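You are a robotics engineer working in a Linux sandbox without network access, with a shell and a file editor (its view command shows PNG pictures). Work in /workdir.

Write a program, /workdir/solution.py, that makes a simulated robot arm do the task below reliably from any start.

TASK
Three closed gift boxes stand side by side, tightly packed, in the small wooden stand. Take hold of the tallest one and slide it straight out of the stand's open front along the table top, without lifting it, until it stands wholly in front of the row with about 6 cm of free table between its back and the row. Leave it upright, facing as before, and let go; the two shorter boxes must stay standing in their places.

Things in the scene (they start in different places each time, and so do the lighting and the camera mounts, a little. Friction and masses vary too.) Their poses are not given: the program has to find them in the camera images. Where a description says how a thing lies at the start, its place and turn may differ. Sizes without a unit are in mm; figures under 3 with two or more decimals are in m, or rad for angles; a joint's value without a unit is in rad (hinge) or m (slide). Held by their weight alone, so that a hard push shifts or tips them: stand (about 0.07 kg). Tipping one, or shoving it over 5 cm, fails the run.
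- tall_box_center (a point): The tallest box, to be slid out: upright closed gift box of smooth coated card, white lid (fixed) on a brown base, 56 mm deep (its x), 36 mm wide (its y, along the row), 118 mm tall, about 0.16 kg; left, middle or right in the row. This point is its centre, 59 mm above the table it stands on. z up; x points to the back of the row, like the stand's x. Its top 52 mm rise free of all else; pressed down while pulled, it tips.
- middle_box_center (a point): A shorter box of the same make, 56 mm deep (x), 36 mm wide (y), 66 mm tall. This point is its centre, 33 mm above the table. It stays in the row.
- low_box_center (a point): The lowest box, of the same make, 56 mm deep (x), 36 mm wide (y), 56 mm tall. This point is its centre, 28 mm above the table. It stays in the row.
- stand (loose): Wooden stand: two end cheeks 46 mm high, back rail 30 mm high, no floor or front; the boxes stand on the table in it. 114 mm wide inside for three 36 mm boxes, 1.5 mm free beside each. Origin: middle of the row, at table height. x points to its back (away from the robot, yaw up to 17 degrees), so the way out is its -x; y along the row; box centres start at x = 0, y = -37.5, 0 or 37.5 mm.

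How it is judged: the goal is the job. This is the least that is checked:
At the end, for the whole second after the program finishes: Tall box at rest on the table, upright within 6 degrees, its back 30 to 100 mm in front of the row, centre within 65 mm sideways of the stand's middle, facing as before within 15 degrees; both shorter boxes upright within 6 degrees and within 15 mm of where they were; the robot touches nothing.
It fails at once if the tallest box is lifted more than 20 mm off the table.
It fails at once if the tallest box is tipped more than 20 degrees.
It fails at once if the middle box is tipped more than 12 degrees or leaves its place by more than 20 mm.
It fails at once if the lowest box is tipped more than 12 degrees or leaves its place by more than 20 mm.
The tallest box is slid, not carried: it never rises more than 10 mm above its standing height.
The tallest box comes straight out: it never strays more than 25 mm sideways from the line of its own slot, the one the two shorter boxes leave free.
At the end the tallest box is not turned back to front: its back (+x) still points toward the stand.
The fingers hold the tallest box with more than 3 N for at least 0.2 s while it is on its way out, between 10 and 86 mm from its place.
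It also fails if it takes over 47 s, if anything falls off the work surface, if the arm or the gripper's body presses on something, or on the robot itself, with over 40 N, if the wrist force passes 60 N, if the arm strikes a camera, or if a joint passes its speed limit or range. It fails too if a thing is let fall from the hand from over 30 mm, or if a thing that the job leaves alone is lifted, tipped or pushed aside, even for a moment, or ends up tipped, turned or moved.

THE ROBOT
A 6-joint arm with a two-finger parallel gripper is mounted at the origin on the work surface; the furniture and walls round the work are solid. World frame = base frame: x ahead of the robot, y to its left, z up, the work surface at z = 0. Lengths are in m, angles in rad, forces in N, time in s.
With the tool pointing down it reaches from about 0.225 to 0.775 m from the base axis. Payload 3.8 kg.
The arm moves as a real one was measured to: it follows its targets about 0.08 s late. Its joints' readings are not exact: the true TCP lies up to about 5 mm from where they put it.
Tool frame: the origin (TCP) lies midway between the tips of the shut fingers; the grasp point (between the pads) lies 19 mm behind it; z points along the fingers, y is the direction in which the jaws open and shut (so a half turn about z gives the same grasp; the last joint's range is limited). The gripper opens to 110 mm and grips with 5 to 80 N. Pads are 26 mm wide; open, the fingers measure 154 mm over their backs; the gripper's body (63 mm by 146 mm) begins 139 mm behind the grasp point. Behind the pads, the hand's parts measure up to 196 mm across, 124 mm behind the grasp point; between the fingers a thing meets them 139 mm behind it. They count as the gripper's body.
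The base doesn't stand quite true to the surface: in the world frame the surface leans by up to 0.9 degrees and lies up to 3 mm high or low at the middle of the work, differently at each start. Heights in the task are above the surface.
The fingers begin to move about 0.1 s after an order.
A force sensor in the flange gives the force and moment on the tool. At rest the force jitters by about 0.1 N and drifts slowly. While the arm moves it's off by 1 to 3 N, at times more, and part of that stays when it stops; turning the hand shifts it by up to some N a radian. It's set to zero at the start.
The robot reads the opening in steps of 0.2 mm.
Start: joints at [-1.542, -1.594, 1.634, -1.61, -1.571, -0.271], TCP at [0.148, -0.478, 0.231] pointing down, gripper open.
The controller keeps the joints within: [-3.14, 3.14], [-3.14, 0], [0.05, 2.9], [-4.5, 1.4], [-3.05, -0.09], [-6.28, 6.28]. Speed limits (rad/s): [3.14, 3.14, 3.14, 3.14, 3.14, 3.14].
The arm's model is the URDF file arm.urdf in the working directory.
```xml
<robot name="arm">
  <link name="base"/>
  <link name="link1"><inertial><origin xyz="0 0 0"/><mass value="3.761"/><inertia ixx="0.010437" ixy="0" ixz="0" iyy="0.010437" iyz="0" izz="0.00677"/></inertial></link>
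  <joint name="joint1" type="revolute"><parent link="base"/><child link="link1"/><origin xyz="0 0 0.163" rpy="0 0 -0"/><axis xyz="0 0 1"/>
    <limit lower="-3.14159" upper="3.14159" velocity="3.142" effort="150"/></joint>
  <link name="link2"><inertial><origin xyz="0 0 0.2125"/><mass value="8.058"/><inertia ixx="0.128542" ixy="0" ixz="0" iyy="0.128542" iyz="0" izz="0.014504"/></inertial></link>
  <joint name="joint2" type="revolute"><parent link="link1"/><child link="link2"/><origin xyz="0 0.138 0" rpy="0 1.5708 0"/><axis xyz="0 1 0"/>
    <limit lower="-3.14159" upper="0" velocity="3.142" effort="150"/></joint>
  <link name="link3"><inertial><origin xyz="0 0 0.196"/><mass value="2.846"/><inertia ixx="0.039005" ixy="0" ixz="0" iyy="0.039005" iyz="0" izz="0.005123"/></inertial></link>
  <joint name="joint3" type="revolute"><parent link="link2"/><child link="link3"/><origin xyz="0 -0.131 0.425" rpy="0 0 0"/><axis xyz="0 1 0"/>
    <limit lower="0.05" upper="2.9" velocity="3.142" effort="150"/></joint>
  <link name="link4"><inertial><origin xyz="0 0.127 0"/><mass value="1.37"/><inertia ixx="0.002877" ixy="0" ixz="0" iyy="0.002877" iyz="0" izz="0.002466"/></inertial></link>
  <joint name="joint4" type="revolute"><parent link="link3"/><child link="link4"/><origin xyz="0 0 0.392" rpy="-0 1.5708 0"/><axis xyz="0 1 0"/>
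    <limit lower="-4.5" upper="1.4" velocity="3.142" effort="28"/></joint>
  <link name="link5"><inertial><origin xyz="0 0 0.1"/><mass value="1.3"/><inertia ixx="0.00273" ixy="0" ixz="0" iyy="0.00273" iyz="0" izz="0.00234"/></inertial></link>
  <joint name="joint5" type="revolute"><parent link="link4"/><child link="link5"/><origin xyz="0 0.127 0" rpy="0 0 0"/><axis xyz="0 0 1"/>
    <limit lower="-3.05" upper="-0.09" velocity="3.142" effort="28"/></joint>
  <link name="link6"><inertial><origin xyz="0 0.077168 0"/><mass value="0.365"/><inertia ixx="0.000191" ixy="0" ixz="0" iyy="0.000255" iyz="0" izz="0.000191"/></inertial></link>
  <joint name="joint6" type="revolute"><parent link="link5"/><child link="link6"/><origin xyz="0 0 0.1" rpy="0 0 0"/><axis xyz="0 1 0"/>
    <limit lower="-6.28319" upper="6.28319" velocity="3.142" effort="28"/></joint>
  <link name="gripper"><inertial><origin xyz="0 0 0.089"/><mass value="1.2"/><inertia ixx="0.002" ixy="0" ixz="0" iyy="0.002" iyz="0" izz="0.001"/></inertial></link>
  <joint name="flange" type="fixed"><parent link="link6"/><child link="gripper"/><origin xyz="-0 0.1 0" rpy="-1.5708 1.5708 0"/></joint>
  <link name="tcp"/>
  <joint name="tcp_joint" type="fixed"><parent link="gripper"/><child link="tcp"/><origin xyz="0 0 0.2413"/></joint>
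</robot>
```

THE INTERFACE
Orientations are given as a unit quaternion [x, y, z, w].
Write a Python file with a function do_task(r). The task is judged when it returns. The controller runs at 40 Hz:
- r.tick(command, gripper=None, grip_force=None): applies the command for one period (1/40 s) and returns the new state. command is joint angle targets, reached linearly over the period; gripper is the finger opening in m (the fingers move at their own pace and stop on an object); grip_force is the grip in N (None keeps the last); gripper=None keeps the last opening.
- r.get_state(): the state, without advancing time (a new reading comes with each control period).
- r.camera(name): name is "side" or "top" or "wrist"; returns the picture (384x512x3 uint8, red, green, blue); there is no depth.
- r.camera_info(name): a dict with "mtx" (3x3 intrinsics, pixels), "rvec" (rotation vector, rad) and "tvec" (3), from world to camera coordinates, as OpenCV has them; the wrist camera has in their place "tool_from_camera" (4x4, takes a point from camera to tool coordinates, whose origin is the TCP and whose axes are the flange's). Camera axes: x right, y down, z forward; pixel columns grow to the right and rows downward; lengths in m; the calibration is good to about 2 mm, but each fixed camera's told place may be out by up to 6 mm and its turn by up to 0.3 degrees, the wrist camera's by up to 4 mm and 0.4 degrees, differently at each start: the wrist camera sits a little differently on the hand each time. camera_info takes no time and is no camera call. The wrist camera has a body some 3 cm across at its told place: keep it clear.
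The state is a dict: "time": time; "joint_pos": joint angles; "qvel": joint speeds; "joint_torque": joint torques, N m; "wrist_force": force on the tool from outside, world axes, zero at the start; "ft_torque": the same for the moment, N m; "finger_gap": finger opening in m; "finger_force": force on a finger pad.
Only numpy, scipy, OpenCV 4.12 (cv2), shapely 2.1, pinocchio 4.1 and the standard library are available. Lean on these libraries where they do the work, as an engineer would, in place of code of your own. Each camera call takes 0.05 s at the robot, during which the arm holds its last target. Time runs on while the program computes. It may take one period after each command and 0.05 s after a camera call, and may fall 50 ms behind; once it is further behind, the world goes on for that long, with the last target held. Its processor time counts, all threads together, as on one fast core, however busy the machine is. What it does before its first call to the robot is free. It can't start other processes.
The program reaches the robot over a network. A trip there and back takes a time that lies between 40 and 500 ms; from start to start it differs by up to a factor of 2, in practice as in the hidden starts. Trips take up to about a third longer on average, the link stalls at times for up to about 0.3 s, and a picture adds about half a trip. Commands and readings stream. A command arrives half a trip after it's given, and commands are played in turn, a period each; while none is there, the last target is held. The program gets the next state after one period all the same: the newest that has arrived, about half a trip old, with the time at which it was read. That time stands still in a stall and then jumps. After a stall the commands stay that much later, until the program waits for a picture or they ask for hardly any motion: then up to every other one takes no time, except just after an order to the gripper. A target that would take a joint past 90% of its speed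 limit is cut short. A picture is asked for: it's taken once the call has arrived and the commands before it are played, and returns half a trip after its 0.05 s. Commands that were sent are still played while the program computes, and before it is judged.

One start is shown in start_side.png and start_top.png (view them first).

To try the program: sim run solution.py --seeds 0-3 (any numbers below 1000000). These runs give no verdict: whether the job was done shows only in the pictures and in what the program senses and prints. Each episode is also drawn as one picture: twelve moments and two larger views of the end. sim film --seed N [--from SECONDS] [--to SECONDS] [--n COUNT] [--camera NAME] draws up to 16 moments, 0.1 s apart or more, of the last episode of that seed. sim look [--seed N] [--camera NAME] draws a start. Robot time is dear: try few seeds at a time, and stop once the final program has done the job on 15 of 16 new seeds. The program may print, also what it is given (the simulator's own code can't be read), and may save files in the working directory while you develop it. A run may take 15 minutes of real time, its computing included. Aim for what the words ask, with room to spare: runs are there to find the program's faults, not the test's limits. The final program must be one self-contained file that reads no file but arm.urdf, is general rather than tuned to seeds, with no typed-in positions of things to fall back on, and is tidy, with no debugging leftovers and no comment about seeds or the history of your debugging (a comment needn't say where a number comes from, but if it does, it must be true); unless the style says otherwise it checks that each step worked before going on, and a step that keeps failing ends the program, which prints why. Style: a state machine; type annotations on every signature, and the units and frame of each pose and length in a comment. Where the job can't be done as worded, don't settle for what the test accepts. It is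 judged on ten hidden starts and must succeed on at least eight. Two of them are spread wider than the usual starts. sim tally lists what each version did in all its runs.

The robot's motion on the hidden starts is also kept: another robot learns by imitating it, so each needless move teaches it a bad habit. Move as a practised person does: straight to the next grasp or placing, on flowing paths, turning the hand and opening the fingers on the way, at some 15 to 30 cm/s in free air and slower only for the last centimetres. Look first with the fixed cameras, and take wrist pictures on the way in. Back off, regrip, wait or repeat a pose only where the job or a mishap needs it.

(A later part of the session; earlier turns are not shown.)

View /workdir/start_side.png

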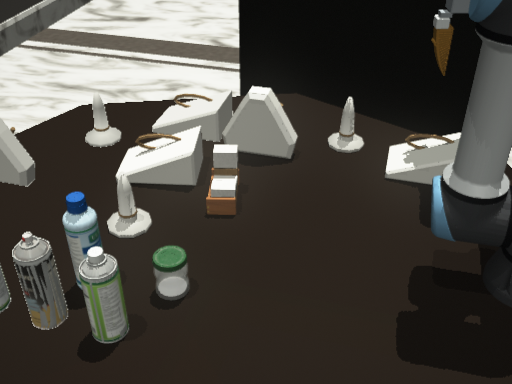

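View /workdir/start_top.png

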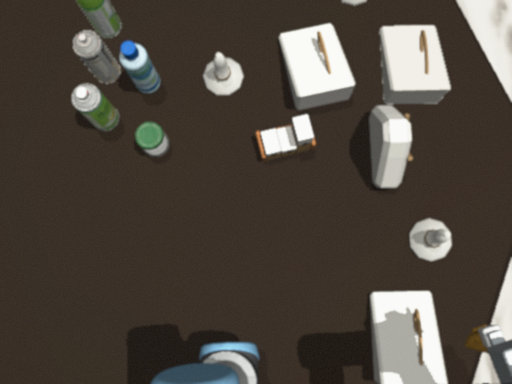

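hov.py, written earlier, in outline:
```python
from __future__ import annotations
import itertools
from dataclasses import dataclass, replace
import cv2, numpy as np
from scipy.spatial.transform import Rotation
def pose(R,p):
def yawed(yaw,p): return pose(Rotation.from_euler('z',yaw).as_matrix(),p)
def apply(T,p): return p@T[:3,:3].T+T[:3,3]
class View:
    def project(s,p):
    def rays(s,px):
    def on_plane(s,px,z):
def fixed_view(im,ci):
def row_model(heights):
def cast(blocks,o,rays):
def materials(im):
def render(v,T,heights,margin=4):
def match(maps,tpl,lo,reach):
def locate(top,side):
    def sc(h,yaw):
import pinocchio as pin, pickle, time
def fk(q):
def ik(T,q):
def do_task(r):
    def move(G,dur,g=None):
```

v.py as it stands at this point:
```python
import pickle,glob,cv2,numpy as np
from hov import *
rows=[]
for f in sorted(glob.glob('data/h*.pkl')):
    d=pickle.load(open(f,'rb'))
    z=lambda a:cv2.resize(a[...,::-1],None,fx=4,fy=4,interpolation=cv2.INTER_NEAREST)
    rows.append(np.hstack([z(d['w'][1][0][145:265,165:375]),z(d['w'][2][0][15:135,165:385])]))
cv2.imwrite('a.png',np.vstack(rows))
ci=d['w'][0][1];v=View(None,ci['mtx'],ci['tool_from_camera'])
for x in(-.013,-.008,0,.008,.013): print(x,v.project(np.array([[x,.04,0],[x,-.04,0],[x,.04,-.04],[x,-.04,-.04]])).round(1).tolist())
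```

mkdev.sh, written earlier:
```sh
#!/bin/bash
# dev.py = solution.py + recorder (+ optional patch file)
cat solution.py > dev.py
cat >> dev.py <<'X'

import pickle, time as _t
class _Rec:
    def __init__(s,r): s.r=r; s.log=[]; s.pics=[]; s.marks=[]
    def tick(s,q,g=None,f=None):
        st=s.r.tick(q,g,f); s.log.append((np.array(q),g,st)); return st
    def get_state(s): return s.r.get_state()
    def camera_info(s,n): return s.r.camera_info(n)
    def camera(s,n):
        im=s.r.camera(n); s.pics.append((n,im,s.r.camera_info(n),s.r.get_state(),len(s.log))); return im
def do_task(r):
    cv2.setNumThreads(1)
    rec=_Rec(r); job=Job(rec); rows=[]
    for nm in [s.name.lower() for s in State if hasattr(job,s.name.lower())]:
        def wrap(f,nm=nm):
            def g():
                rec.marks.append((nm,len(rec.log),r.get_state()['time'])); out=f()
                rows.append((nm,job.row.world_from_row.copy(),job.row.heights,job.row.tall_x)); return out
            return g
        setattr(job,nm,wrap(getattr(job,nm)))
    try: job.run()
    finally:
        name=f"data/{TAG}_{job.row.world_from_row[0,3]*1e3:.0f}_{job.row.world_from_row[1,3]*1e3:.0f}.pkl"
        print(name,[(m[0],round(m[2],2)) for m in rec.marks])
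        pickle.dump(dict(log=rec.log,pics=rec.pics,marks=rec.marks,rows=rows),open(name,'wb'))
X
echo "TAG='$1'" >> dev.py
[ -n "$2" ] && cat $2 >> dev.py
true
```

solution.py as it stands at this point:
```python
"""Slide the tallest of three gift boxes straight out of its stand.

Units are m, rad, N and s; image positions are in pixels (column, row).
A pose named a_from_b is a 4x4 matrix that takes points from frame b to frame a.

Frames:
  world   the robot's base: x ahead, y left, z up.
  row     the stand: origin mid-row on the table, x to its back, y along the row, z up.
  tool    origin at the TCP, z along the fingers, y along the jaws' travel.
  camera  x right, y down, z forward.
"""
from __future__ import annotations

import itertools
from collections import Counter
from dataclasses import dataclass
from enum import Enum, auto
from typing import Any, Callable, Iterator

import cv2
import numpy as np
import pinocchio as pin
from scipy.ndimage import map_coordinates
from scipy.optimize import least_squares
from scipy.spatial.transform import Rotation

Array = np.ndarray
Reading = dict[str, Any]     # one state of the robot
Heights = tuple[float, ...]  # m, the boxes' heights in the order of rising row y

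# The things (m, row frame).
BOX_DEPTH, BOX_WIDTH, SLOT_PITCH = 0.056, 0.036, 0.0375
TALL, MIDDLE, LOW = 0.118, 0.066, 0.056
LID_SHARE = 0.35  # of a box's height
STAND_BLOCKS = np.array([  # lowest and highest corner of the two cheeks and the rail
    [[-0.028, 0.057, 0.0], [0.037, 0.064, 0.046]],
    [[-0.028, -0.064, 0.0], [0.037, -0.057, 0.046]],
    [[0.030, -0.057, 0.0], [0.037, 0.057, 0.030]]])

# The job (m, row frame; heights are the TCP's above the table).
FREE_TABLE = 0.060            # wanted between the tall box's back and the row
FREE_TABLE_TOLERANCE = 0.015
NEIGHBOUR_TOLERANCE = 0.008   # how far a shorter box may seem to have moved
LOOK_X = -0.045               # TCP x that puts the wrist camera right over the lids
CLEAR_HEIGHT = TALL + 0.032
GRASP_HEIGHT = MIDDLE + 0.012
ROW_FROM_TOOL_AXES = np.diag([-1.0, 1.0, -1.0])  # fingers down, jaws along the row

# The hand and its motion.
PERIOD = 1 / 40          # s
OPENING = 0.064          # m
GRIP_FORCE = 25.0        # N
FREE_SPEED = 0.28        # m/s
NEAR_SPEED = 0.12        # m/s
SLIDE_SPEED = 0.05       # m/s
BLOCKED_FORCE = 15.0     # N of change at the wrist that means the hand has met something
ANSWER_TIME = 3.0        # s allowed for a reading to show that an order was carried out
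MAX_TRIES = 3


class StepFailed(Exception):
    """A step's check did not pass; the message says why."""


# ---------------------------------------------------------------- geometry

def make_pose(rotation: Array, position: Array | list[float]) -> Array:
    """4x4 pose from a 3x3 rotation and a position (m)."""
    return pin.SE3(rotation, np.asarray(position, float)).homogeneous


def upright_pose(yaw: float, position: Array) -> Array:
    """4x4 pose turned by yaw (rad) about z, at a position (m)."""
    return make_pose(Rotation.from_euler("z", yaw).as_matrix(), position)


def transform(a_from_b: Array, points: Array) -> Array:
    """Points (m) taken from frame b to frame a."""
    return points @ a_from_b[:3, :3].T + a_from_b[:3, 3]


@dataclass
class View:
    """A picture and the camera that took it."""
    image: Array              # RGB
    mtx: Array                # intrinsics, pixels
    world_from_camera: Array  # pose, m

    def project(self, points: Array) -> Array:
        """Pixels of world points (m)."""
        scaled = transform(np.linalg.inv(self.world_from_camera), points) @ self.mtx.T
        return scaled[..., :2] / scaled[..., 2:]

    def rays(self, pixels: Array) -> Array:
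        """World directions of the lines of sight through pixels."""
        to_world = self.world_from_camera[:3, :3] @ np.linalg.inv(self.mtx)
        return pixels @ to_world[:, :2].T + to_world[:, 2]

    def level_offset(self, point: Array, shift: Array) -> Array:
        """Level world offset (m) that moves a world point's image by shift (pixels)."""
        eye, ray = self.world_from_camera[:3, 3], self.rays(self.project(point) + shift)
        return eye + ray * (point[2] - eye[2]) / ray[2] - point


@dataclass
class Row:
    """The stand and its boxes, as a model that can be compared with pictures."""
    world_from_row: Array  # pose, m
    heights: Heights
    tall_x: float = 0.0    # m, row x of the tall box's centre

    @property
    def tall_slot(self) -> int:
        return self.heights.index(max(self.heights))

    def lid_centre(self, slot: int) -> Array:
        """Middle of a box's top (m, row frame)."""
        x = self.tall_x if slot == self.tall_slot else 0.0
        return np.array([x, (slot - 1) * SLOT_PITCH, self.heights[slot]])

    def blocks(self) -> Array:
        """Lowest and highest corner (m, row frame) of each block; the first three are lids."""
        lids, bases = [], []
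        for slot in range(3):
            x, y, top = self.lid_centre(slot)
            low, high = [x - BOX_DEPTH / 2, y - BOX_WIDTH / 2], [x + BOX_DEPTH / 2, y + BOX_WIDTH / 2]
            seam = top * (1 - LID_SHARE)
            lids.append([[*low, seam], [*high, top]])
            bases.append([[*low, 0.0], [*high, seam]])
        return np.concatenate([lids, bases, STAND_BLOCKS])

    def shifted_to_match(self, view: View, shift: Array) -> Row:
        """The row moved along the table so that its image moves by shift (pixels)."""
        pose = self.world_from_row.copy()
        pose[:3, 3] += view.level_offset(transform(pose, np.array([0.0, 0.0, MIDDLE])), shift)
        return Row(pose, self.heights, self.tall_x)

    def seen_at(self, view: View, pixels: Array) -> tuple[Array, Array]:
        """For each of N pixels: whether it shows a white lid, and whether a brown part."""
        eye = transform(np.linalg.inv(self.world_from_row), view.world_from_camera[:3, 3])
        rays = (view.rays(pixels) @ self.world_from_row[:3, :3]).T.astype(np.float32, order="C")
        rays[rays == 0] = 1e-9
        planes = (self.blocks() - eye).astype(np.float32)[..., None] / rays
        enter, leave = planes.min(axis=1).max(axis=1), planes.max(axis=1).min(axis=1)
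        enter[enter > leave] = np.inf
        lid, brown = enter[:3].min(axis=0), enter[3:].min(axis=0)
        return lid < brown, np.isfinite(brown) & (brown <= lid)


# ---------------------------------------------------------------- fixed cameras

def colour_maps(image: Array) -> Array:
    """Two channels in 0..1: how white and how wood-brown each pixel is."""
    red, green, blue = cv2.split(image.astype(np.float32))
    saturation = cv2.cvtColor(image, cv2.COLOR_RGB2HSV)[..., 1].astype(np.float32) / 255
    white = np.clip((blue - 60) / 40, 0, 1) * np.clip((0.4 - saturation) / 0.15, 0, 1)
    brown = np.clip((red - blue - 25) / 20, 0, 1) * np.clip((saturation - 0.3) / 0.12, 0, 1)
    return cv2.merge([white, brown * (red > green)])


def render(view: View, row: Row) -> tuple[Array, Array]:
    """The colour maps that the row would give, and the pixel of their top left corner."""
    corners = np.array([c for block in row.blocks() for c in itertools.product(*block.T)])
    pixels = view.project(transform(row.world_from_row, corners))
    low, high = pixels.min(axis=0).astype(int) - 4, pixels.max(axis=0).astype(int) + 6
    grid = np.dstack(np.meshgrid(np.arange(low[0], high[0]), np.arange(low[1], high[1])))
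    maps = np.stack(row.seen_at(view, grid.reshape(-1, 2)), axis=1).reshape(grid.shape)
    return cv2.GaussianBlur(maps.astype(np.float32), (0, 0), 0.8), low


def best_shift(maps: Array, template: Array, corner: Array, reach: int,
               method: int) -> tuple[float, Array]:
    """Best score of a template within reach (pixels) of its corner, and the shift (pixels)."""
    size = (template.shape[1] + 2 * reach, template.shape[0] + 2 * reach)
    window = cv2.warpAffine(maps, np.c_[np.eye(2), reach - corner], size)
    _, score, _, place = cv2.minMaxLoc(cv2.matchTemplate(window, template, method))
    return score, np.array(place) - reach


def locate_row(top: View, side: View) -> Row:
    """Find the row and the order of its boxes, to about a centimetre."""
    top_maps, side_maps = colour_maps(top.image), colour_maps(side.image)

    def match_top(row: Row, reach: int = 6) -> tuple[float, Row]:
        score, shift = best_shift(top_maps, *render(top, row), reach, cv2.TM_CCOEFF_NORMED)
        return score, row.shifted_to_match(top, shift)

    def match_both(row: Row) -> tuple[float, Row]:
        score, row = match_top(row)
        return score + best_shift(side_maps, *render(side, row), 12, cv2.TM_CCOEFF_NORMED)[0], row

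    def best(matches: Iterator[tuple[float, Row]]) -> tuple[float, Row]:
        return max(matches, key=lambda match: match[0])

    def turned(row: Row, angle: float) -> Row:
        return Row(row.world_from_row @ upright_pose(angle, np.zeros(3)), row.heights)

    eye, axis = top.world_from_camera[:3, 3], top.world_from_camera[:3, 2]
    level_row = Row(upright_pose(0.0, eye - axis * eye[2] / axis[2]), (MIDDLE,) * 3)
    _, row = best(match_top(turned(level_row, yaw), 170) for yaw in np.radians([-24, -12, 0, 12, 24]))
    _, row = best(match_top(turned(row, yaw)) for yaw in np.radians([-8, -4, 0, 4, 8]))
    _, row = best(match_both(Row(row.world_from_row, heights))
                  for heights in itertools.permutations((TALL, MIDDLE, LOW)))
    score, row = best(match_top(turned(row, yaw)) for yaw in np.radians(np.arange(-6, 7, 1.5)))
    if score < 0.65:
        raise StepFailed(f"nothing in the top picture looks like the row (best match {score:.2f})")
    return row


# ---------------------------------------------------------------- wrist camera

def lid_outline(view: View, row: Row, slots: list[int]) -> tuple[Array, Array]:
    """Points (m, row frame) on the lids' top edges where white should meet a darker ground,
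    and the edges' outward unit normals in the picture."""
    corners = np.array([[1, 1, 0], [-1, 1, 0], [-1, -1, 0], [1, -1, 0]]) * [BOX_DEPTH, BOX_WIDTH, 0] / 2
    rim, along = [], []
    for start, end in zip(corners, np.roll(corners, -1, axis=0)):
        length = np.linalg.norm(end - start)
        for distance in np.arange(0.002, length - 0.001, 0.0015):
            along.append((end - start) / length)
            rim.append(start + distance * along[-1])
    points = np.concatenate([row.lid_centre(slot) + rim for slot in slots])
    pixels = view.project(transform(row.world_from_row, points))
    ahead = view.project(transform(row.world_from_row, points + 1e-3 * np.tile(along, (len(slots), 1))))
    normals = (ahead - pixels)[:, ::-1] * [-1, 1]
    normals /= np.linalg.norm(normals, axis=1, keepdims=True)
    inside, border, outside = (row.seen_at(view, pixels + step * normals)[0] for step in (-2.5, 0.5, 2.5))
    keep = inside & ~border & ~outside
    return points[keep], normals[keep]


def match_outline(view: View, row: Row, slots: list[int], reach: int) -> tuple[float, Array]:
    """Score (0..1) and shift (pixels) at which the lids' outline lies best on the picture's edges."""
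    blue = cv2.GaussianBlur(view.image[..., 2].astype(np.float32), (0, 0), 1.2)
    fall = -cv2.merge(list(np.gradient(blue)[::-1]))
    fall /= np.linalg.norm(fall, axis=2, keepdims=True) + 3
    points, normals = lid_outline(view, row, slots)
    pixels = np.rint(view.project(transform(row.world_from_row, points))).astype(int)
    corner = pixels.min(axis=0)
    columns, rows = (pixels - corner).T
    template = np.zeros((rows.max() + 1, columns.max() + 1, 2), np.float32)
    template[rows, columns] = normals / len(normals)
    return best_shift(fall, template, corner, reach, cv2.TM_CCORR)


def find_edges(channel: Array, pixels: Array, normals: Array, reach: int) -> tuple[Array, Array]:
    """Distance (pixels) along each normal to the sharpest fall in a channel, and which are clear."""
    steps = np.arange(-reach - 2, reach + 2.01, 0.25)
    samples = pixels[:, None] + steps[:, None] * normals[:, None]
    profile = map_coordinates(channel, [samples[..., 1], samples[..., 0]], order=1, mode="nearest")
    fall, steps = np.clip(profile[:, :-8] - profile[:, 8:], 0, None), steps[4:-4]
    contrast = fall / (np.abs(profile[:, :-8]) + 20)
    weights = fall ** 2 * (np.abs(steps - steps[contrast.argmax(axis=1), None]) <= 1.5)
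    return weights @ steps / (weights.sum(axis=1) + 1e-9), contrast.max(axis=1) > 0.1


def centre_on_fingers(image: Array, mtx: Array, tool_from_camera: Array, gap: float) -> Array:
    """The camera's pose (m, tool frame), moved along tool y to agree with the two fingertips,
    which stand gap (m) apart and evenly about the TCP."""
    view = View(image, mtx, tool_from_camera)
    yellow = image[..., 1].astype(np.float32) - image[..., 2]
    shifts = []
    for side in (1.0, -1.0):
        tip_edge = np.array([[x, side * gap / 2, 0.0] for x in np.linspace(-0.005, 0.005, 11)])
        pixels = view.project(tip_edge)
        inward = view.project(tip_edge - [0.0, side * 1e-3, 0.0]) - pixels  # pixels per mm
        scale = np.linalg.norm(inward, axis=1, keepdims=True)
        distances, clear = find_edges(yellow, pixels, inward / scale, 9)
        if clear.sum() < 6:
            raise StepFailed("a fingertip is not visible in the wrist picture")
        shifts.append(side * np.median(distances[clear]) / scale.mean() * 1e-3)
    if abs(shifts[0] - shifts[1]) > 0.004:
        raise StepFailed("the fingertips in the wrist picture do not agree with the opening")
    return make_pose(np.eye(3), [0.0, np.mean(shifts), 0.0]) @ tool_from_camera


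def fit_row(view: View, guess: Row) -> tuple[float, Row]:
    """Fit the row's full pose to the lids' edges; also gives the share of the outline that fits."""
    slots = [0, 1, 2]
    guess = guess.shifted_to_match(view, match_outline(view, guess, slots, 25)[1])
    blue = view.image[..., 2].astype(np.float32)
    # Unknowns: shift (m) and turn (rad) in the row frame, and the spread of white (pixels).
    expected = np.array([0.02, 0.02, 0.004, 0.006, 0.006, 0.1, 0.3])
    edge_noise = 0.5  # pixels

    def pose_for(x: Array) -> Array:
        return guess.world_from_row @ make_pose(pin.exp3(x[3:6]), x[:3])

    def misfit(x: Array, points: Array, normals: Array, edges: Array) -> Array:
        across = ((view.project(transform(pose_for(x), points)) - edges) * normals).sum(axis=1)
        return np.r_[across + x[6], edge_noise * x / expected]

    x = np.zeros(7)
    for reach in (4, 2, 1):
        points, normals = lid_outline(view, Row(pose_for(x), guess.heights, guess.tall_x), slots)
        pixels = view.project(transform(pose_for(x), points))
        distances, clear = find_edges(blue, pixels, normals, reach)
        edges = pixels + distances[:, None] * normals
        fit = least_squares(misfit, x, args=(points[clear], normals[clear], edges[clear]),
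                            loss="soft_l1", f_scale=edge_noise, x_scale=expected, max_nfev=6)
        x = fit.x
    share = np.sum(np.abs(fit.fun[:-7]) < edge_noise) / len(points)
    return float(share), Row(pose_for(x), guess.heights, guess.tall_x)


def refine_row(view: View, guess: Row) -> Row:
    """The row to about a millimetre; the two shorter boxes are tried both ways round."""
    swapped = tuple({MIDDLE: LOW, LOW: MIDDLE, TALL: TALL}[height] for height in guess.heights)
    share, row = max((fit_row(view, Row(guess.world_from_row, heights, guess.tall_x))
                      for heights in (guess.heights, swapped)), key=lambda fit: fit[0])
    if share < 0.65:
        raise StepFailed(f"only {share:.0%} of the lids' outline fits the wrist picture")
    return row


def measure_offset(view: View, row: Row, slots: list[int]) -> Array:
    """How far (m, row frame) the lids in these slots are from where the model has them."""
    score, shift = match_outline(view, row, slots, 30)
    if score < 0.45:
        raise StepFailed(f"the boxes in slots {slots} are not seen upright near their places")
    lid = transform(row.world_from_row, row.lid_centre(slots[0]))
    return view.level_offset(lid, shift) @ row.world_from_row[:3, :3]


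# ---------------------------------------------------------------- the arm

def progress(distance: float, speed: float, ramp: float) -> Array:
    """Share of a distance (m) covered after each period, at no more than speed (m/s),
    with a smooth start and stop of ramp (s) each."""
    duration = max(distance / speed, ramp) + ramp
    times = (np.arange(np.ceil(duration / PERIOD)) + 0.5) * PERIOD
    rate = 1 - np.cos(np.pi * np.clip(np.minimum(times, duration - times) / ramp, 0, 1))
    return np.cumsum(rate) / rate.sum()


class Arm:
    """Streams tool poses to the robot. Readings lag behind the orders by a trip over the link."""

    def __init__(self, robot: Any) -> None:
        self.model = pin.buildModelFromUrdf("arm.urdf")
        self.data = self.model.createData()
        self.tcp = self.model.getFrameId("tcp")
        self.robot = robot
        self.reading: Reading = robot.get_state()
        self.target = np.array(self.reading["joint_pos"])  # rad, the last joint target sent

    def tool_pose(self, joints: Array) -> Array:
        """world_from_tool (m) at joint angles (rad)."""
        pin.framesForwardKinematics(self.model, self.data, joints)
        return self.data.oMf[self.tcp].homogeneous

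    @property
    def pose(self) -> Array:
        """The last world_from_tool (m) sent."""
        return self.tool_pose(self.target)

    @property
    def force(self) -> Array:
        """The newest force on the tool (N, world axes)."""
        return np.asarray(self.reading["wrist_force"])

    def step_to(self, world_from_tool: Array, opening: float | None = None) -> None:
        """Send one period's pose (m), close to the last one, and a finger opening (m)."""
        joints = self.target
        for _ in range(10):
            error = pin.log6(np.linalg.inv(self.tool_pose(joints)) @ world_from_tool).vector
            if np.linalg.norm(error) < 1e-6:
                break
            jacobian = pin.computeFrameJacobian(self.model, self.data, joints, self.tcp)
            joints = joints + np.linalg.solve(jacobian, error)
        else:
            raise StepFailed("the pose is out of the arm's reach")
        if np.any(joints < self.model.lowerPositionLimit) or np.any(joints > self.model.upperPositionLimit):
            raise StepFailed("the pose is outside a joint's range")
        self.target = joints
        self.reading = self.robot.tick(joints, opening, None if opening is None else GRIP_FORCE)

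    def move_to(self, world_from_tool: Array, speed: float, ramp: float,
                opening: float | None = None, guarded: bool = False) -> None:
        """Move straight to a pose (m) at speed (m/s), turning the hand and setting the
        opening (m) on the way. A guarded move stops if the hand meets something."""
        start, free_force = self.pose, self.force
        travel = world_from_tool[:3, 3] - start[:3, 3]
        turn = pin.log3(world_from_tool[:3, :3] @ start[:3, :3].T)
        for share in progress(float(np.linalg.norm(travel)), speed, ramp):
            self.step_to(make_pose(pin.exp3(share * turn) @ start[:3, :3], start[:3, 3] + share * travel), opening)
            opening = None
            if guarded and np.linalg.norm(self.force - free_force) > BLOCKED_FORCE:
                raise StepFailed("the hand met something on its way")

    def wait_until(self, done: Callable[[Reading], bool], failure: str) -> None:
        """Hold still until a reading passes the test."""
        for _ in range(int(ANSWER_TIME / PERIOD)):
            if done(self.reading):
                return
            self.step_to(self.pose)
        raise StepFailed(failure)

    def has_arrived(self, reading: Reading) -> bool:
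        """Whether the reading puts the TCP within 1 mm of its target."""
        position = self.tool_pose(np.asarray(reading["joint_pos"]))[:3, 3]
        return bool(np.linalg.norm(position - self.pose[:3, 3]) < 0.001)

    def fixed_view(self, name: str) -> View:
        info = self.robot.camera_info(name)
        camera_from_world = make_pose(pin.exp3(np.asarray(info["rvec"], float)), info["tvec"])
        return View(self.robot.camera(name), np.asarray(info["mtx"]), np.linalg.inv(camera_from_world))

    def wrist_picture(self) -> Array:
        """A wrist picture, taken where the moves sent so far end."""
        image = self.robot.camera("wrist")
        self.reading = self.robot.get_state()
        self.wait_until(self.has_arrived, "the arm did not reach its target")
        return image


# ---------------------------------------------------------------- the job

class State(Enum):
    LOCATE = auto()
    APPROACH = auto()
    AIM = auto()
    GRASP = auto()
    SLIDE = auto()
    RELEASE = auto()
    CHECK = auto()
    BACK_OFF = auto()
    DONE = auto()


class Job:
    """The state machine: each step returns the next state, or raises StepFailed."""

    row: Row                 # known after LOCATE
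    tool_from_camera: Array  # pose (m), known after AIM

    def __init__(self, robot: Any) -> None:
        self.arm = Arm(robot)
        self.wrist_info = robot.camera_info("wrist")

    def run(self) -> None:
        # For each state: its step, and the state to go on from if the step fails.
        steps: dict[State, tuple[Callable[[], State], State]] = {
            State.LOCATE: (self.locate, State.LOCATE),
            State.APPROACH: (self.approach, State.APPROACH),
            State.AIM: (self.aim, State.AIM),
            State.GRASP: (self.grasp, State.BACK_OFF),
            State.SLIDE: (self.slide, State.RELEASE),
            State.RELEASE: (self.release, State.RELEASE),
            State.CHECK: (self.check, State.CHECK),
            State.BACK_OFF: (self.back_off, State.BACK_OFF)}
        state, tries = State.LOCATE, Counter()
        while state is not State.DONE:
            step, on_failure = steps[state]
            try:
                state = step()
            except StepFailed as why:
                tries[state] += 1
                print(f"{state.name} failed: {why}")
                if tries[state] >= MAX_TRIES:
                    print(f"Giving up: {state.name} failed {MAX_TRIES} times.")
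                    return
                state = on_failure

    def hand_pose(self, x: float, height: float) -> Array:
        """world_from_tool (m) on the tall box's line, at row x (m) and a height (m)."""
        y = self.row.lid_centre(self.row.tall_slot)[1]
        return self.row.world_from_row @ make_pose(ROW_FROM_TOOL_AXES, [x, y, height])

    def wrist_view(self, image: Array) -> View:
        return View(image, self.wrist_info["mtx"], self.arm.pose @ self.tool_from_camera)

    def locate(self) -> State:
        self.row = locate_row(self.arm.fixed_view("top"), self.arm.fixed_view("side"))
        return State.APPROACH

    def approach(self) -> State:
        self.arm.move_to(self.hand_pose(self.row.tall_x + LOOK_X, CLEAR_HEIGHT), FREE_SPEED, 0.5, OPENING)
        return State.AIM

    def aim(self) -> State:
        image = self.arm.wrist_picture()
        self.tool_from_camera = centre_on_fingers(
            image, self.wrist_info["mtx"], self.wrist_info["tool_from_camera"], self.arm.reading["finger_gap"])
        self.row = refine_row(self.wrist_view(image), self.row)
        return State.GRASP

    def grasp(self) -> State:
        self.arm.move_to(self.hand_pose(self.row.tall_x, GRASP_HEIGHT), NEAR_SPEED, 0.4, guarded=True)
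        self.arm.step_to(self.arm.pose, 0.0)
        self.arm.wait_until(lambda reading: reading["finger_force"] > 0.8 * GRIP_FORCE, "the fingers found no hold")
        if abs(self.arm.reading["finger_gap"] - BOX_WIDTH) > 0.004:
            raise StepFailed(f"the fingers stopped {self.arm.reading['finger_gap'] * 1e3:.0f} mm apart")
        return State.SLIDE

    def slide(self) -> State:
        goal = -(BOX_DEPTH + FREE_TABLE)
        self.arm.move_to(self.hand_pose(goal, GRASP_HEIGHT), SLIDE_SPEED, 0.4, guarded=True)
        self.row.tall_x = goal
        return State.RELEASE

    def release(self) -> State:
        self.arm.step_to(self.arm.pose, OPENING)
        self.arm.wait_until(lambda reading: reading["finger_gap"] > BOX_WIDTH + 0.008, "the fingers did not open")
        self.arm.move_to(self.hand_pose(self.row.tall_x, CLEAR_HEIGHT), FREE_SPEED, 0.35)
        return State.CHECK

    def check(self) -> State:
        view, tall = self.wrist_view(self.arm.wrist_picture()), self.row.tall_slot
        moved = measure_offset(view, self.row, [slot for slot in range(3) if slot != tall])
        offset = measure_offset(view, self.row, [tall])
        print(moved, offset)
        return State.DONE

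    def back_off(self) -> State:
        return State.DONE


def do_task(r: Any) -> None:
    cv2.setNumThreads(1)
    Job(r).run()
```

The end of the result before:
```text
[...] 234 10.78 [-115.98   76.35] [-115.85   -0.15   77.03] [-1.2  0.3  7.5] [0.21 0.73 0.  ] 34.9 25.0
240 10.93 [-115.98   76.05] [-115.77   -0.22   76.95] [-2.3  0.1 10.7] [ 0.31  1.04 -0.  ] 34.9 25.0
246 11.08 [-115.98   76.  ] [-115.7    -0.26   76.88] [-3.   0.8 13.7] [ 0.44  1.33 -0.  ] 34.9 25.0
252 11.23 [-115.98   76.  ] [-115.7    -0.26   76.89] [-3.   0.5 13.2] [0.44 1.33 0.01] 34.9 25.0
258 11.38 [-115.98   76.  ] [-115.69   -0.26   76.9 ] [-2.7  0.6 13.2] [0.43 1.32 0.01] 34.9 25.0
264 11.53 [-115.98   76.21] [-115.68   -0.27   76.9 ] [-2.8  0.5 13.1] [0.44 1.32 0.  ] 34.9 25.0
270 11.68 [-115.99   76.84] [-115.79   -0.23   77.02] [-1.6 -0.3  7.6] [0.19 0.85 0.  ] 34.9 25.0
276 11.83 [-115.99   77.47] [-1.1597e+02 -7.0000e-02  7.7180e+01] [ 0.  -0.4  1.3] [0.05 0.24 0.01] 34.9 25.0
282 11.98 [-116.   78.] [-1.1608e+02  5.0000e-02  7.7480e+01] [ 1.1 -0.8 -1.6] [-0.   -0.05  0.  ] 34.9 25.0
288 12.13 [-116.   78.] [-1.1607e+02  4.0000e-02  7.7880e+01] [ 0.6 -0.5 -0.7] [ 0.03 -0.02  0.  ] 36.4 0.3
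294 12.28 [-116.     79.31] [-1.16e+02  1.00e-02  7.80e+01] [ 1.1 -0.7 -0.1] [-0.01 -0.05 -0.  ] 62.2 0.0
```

```bash
cd /workdir; cat > ed.py <<'E'
s=open('solution.py').read()
def rep(a,b):
    global s
    assert s.count(a)==1,a
    s=s.replace(a,b)
rep("from collections import Counter","from collections import Counter, deque")
rep("LOOK_X = -0.045               # TCP x that puts the wrist camera right over the lids",
    "LOOK_X = (-0.045, -0.065, -0.085)  # TCP x for each try: the wrist camera is then over the lids")
rep("GRIP_FORCE = 25.0 ","GRIP_FORCE = 30.0 ")
rep("SLIDE_SPEED = 0.05       # m/s\n","""SLIDE_SPEED = 0.06       # m/s
TABLE_TOUCH = 1.0        # N, downward: keeps the box on the table, too light to tip it
ARM_STIFFNESS = 14e3     # N/m, of the held box pressed on the table
MAX_FOLLOW = 0.004       # m the hand may rise or sink to follow the table
""")
rep('''says why."""
''','''says why."""


class JobFailed(Exception):
    """Something went wrong that another try cannot mend; the message says what."""
''')
rep('''    """The row to about a millimetre; the two shorter boxes are tried both ways round."""
    swapped = tuple({MIDDLE: LOW, LOW: MIDDLE, TALL: TALL}[height] for height in guess.heights)
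    share, row = max((fit_row(view, Row(guess.world_from_row, heights, guess.tall_x))
                      for heights in (guess.heights, swapped)), key=lambda fit: fit[0])
    if share < 0.65:
        raise StepFailed(f"only {share:.0%} of the lids' outline fits the wrist picture")
    return row
''','''    """The row to about a millimetre. The orders that keep the tall box's slot are tried first."""
    orders = sorted(itertools.permutations(guess.heights), key=lambda order: order[guess.tall_slot] != TALL)
    fits = []
    for group in (orders[:2], orders[2:]):
        fits += [fit_row(view, Row(guess.world_from_row, order, guess.tall_x)) for order in group]
        share, row = max(fits, key=lambda fit: fit[0])
        if share > 0.85:
            break
    if share < 0.7:
        raise StepFailed(f"only {share:.0%} of the lids' outline fits the wrist picture")
    return row
''')
rep('''        self.target = np.array(self.reading["joint_pos"])  # rad, the last joint target sent
''','''        self.target = np.array(self.reading["joint_pos"])  # rad, the last joint target sent
        self.forces = deque([self.reading["wrist_force"]], maxlen=4)  # N, the newest readings
''')
rep('''        return np.asarray(self.reading["wrist_force"])
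''','''        return np.asarray(self.reading["wrist_force"])

    @property
    def resting_force(self) -> Array:
        """The mean of the last few forces (N, world axes): the sensor's zero while at rest."""
        return np.mean(self.forces, axis=0)

    @property
    def position(self) -> Array:
        """The TCP (m, world frame) by the newest reading."""
        return self.tool_pose(np.asarray(self.reading["joint_pos"]))[:3, 3]
''')
rep('''else GRIP_FORCE)
''','''else GRIP_FORCE)
        self.forces.append(self.reading["wrist_force"])
''')
rep('''    def has_arrived(self, reading: Reading) -> bool:
        """Whether the reading puts the TCP within 1 mm of its target."""
        position = self.tool_pose(np.asarray(reading["joint_pos"]))[:3, 3]
        return bool(np.linalg.norm(position - self.pose[:3, 3]) < 0.001)

''','')
rep('''done: Callable[[Reading], bool], failure: str) -> None:
        """Hold still until a reading passes the test."""''','''done: Callable[[], bool], failure: str) -> None:
        """Hold still until the readings pass a test."""''')
rep("if done(self.reading):","if done():")
rep('''self.wait_until(self.has_arrived, "the arm did not reach its target")
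        return image
''','''self.wait_until(lambda: np.linalg.norm(self.position - self.pose[:3, 3]) < 0.002,
                        "the arm did not reach its target")
        return image


class TableFollower:
    """Learns the table's lean during the slide, so that the box is neither carried nor pressed.

    Travel is the distance slid (m); rise is the hand's height above the planned line (m).
    Each late force reading is paired with the rise ordered for the place where it was read,
    so the link's delay does not make the hand hunt.
    """

    def __init__(self) -> None:
        self.ordered = [(0.0, 0.0)]  # (travel, rise) sent
        self.felt = [(0.0, 0.0)]     # (travel, rise at which the table bears just the box)

    def feel(self, travel: float, upward_force: float) -> None:
        """Take in the force (N) on the hand, read at a travel (m)."""
        rise = np.interp(travel, *np.transpose(self.ordered))
        self.felt.append((travel, rise + upward_force / ARM_STIFFNESS))

    def order(self, travel: float) -> float:
        """The rise (m) to send for a travel (m), from a line fitted to what was felt lately."""
        places, rises = np.transpose(self.felt)
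        places -= places[-1]
        weights = np.exp(places / 0.05)
        level_prior = [0.0, 0.02]  # holds the slope back until some centimetres have been felt
        design = np.vstack([np.c_[weights, weights * places], level_prior])
        height, slope = np.linalg.lstsq(design, np.r_[weights * rises, 0.0], rcond=None)[0]
        wanted = height + slope * (travel - self.felt[-1][0]) - TABLE_TOUCH / ARM_STIFFNESS
        last = self.ordered[-1][1]
        rise = float(np.clip(last + 0.4 * (wanted - last), -MAX_FOLLOW, MAX_FOLLOW))
        self.ordered.append((travel, rise))
        return rise
''')
i=s.index("class Job:")
s=s[:i]+'''class Job:
    """The state machine: each step returns the next state, or raises StepFailed."""

    row: Row                 # known after LOCATE
    tool_from_camera: Array  # pose (m), known after AIM

    def __init__(self, robot: Any) -> None:
        self.arm = Arm(robot)
        self.wrist_info = robot.camera_info("wrist")
        self.failures: Counter[State] = Counter()

    def run(self) -> None:
        # For each state: its step, and the state to go on from if the step fails.
        steps: dict[State, tuple[Callable[[], State], State]] = {
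            State.LOCATE: (self.locate, State.LOCATE),
            State.APPROACH: (self.approach, State.APPROACH),
            State.AIM: (self.aim, State.APPROACH),
            State.GRASP: (self.grasp, State.BACK_OFF),
            State.BACK_OFF: (self.back_off, State.BACK_OFF),
            State.SLIDE: (self.slide, State.RELEASE),
            State.RELEASE: (self.release, State.RELEASE),
            State.CHECK: (self.check, State.APPROACH)}
        state = State.LOCATE
        while state is not State.DONE:
            step, on_failure = steps[state]
            try:
                state = step()
            except StepFailed as why:
                print(f"{state.name} failed: {why}")
                self.failures[state] += 1
                if self.failures[state] == MAX_TRIES:
                    raise JobFailed(f"{state.name} failed {MAX_TRIES} times") from why
                state = on_failure

    def hand_pose(self, x: float, height: float) -> Array:
        """world_from_tool (m) on the tall box's line, at row x (m) and a height (m)."""
        y = self.row.lid_centre(self.row.tall_slot)[1]
        return self.row.world_from_row @ make_pose(ROW_FROM_TOOL_AXES, [x, y, height])

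    def row_x(self, point: Array) -> float:
        """Row x (m) of a world point (m)."""
        return float(transform(np.linalg.inv(self.row.world_from_row), point)[0])

    def wrist_view(self, image: Array) -> View:
        return View(image, self.wrist_info["mtx"], self.arm.pose @ self.tool_from_camera)

    def let_go_and_rise(self) -> None:
        arm = self.arm
        arm.step_to(arm.pose, OPENING)
        arm.wait_until(lambda: arm.reading["finger_gap"] > BOX_WIDTH + 0.004, "the fingers did not open")
        arm.move_to(self.hand_pose(self.row_x(arm.pose[:3, 3]), CLEAR_HEIGHT), FREE_SPEED, 0.35)

    def locate(self) -> State:
        """Find the row with the fixed cameras."""
        self.row = locate_row(self.arm.fixed_view("top"), self.arm.fixed_view("side"))
        return State.APPROACH

    def approach(self) -> State:
        """Go to just above and in front of the tall box, turned to the row, fingers ready."""
        x = self.row.tall_x + LOOK_X[self.failures[State.AIM]]
        self.arm.move_to(self.hand_pose(x, CLEAR_HEIGHT), FREE_SPEED, 0.5, OPENING)
        return State.AIM

    def aim(self) -> State:
        """Measure the row against the fingertips in one wrist picture."""
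        image = self.arm.wrist_picture()
        self.tool_from_camera = centre_on_fingers(
            image, self.wrist_info["mtx"], self.wrist_info["tool_from_camera"], self.arm.reading["finger_gap"])
        self.row = refine_row(self.wrist_view(image), self.row)
        return State.GRASP

    def grasp(self) -> State:
        """Straddle the tall box's free top, as low as the other boxes allow, and grip its sides."""
        arm = self.arm
        arm.move_to(self.hand_pose(self.row.tall_x, GRASP_HEIGHT), NEAR_SPEED, 0.4, guarded=True)
        arm.step_to(arm.pose, 0.0)
        arm.wait_until(lambda: arm.reading["finger_force"] > GRIP_FORCE / 2 or arm.reading["finger_gap"] < 0.01,
                       "the fingers did not close")
        if not self.holds_box():
            raise StepFailed(f"the fingers stopped {arm.reading['finger_gap'] * 1e3:.0f} mm apart")
        return State.SLIDE

    def holds_box(self) -> bool:
        return abs(self.arm.reading["finger_gap"] - BOX_WIDTH) < 0.005

    def back_off(self) -> State:
        self.let_go_and_rise()
        return State.APPROACH

    def slide(self) -> State:
        """Draw the box out along the line of its slot, keeping it lightly on the table."""
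        arm, table = self.arm, TableFollower()
        start, zero = self.row.tall_x, arm.resting_force
        distance = start + BOX_DEPTH + FREE_TABLE
        for travel in distance * progress(distance, SLIDE_SPEED, 0.4):
            force = arm.force - zero
            if np.linalg.norm(force) > BLOCKED_FORCE:
                raise StepFailed("the box is stuck")
            if not self.holds_box():
                raise StepFailed("the box slipped from the fingers")
            table.feel(start - self.row_x(arm.position), force[2])
            self.row.tall_x = start - travel
            arm.step_to(self.hand_pose(self.row.tall_x, GRASP_HEIGHT + table.order(travel)))
        return State.RELEASE

    def release(self) -> State:
        self.let_go_and_rise()
        return State.CHECK

    def check(self) -> State:
        """See that the shorter boxes stayed and that the tall one stands far enough out."""
        view, tall = self.wrist_view(self.arm.wrist_picture()), self.row.tall_slot
        for slot in {0, 1, 2} - {tall}:
            moved = np.linalg.norm(measure_offset(view, self.row, slot))
            if moved > NEIGHBOUR_TOLERANCE:
                raise JobFailed(f"a shorter box has moved by {moved * 1e3:.0f} mm")
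        self.row.tall_x += measure_offset(view, self.row, tall)[0]
        free_table = -self.row.tall_x - BOX_DEPTH
        if free_table < FREE_TABLE - FREE_TABLE_TOLERANCE:
            raise StepFailed(f"the box stands {(FREE_TABLE - free_table) * 1e3:.0f} mm short of its goal")
        print(f"Done: {free_table * 1e3:.0f} mm of free table between the tall box and the row.")
        return State.DONE


def do_task(r: Any) -> None:
    cv2.setNumThreads(1)
    try:
        Job(r).run()
    except JobFailed as why:
        print(f"Giving up: {why}.")
'''
rep('''row: Row, slots: list[int]) -> Array:
    """How far (m, row frame) the lids in these slots are from where the model has them."""
    score, shift = match_outline(view, row, slots, 30)
    if score < 0.45:
        raise StepFailed(f"the boxes in slots {slots} are not seen upright near their places")
    lid = transform(row.world_from_row, row.lid_centre(slots[0]))
''','''row: Row, slot: int) -> Array:
    """How far (m, row frame) a box's lid is from where the model has it."""
    score, shift = match_outline(view, row, [slot], 20)
    if score < 0.5:
        raise JobFailed(f"the {row.heights[slot] * 1e3:.0f} mm box is not seen upright near its place")
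    lid = transform(row.world_from_row, row.lid_centre(slot))
''')
rep('''    GRASP = auto()
    SLIDE''','''    GRASP = auto()
    BACK_OFF = auto()
    SLIDE''')
rep('''    CHECK = auto()
    BACK_OFF = auto()
''','''    CHECK = auto()
''')
open('solution.py','w').write(s)
E
python ed.py
cat > tiltpic.py <<'E'
_s=Job.slide
def _slide(self):
    self.arm.robot.camera('wrist'); out=_s(self); self.arm.robot.camera('wrist'); return out
Job.slide=_slide
E
./mkdev.sh q tiltpic.py; sim run dev.py --seeds 3-6
cat > show2.py <<'E'
import pickle,sys,numpy as np
from hov import fk
from scipy.spatial.transform import Rotation
np.set_printoptions(linewidth=200,suppress=True)
for f in sys.argv[1:]:
    d=pickle.load(open(f,'rb'));m={a:b for a,b,c in d['marks']};T=[r for r in d['rows'] if r[0]=='aim'][-1][1];R=T[:3,:3]
    L=d['log'];F0=np.mean([l[2]['wrist_force'] for l in L[m['slide']-4:m['slide']]],0)
    S=L[m['slide']:m['release']+5];F=np.array([(s['wrist_force']-F0)@R for q,g,s in S]);z=np.array([((fk(q)[:3,3]-T[:3,3])@R)[2]*1e3-78 for q,g,s in S])
    print(f,Rotation.from_matrix(R).as_euler('ZYX',degrees=True).round(2),'z0',round(T[2,3]*1e3,1),'Fz range',F[:,2].min().round(1),F[:,2].max().round(1),'|Fy|max',abs(F[:,1]).max().round(1),'maxdt',np.diff([l[2]['time'] for l in S]).max().round(2))
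    print('  Fz',F[::6,2].round(1));print('  Fx',F[::6,0].round(1));print('  dz',z[::6].round(2))
E
python show2.py data/q_*
cat > v.py <<'E'
import pickle,glob,cv2,numpy as np
rows=[]
for f in sorted(glob.glob('data/q_*.pkl')):
    d=pickle.load(open(f,'rb'));W=[p[1][40:300,170:390,::-1] for p in d['pics'] if p[0]=='wrist']
    rows.append(cv2.resize(np.hstack(W),None,fx=1.8,fy=1.8))
cv2.imwrite('a.png',np.vstack(rows))
E
python v.py
```

View /workdir/a.png

```text
seed 3: ran (9.98 s, 0.13 s of it while the program computed)
  peaks (forces smoothed over 0.04 s; joint_speed as a share of its limit): {'wrist_N': 2.11, 'joint_speed': 0.19}
  printed:
    Done: 60 mm of free table between the tall box and the row.
    data/q_680_-82.pkl [('locate', 0.0), ('approach', 0.47), ('aim', 3.15), ('grasp', 3.34), ('slide', 4.74), ('release', 7.48), ('check', 8.43)]
seed 4: ran (10.3 s, 0.14 s of it while the program computed)
  peaks (forces smoothed over 0.04 s; joint_speed as a share of its limit): {'wrist_N': 3.75, 'joint_speed': 0.2}
  printed:
    Done: 60 mm of free table between the tall box and the row.
    data/q_647_-53.pkl [('locate', 0.0), ('approach', 0.45), ('aim', 3.23), ('grasp', 3.4), ('slide', 5.0), ('release', 7.87), ('check', 8.79)]
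seed 5: ran (10.04 s, 0.13 s of it while the program computed)
  peaks (forces smoothed over 0.04 s; joint_speed as a share of its limit): {'wrist_N': 4.21, 'joint_speed': 0.19}
  printed:
    Done: 60 mm of free table between the tall box and the row.
    data/q_689_-116.pkl [('locate', 0.0), ('approach', 0.42), ('aim', 3.24), ('grasp', 3.41), ('slide', 4.88), ('release', 7.62), ('check', 8.54)]
seed 6: ran (9.45 s, 0.12 s of it while the program computed)
  peaks (forces smoothed over 0.04 s; joint_speed as a share of its limit): {'wrist_N': 3.91, 'joint_speed': 0.21}
  printed:
    Done: 60 mm of free table between the tall box and the row.
    data/q_527_-159.pkl [('locate', 0.0), ('approach', 0.44), ('aim', 2.74), ('grasp', 2.93), ('slide', 4.28), ('release', 7.0), ('check', 7.92)]
seed 3 drawn, picture: /workdir/pics/film_15_3.png
seed 4 drawn, picture: /workdir/pics/film_15_4.png
seed 5 drawn, picture: /workdir/pics/film_15_5.png
seed 6 drawn, picture: /workdir/pics/film_15_6.png
4 run
data/q_527_-159.pkl [-3.79  0.5  -0.14] z0 9.4 Fz range -2.7 5.0 |Fy|max 1.9 maxdt 0.21
  Fz [-0.9 -0.3  1.   0.8 -2.3  1.3 -1.3  4.2 -1.3  4.2 -2.3  5.  -1.6  4.7 -2.7  3.1  1.4]
  Fx [ 0.4  0.7  1.5  3.2  0.3  1.   0.4  2.9 -0.4  3.2 -0.1  3.8  0.2  2.9 -0.   2.5  1.4]
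  dz [-0.02 -0.1  -0.12 -0.17 -0.25 -0.36 -0.42 -0.48 -0.5  -0.54 -0.59 -0.63 -0.64 -0.69 -0.72 -0.74 -0.74]
data/q_647_-53.pkl [-13.69   0.5   -0.09] z0 3.9 Fz range -3.0 4.9 |Fy|max 1.1 maxdt 0.2
  Fz [-0.5  0.1  1.8 -0.8 -2.9  1.4  0.5 -2.1  3.2 -0.5 -2.9  4.8 -1.  -1.7  4.2 -1.6  0.8]
  Fx [0.3 0.5 2.1 0.6 0.5 1.1 2.9 0.6 1.4 2.9 0.4 3.6 1.5 0.8 3.7 0.2 2.2]
  dz [-0.05 -0.1  -0.11 -0.14 -0.24 -0.37 -0.46 -0.53 -0.64 -0.7  -0.8  -0.87 -0.93 -1.   -1.07 -1.1  -1.11]
data/q_680_-82.pkl [ 3.29 -0.82  0.37] z0 6.1 Fz range -2.1 2.8 |Fy|max 1.1 maxdt 0.22
  Fz [-0.   0.5  0.9 -0.2 -1.1 -1.   0.3  0.7 -0.5 -0.3  2.2  0.5 -1.   2.   2.3 -1.1  1.3]
  Fx [0.3 0.4 2.4 2.5 1.9 1.5 1.6 2.9 1.4 0.6 3.6 2.4 1.7 2.5 3.1 1.9 1.8]
  dz [-0.05 -0.12 -0.12 -0.17 -0.29 -0.39 -0.49 -0.61 -0.69 -0.75 -0.86 -0.93 -0.99 -1.09 -1.15 -1.18 -1.19]
data/q_689_-116.pkl [-7.09  0.1   0.58] z0 1.0 Fz range -2.8 5.6 |Fy|max 1.1 maxdt 0.18
  Fz [-0.1  0.2  0.1 -0.2 -1.2 -0.3  1.6 -1.9 -1.   2.  -0.  -2.6  4.5 -2.1  4.2 -0.8  1.2]
  Fx [-0.5  0.2  2.4  1.2  0.8  0.4  2.5 -0.  -0.3  1.7  2.8 -0.   3.7 -0.8  2.4  1.4  1.4]
  dz [-0.02 -0.08 -0.09 -0.15 -0.28 -0.29 -0.42 -0.5  -0.61 -0.7  -0.77 -0.83 -0.93 -0.99 -1.05 -1.06 -1.07]
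```

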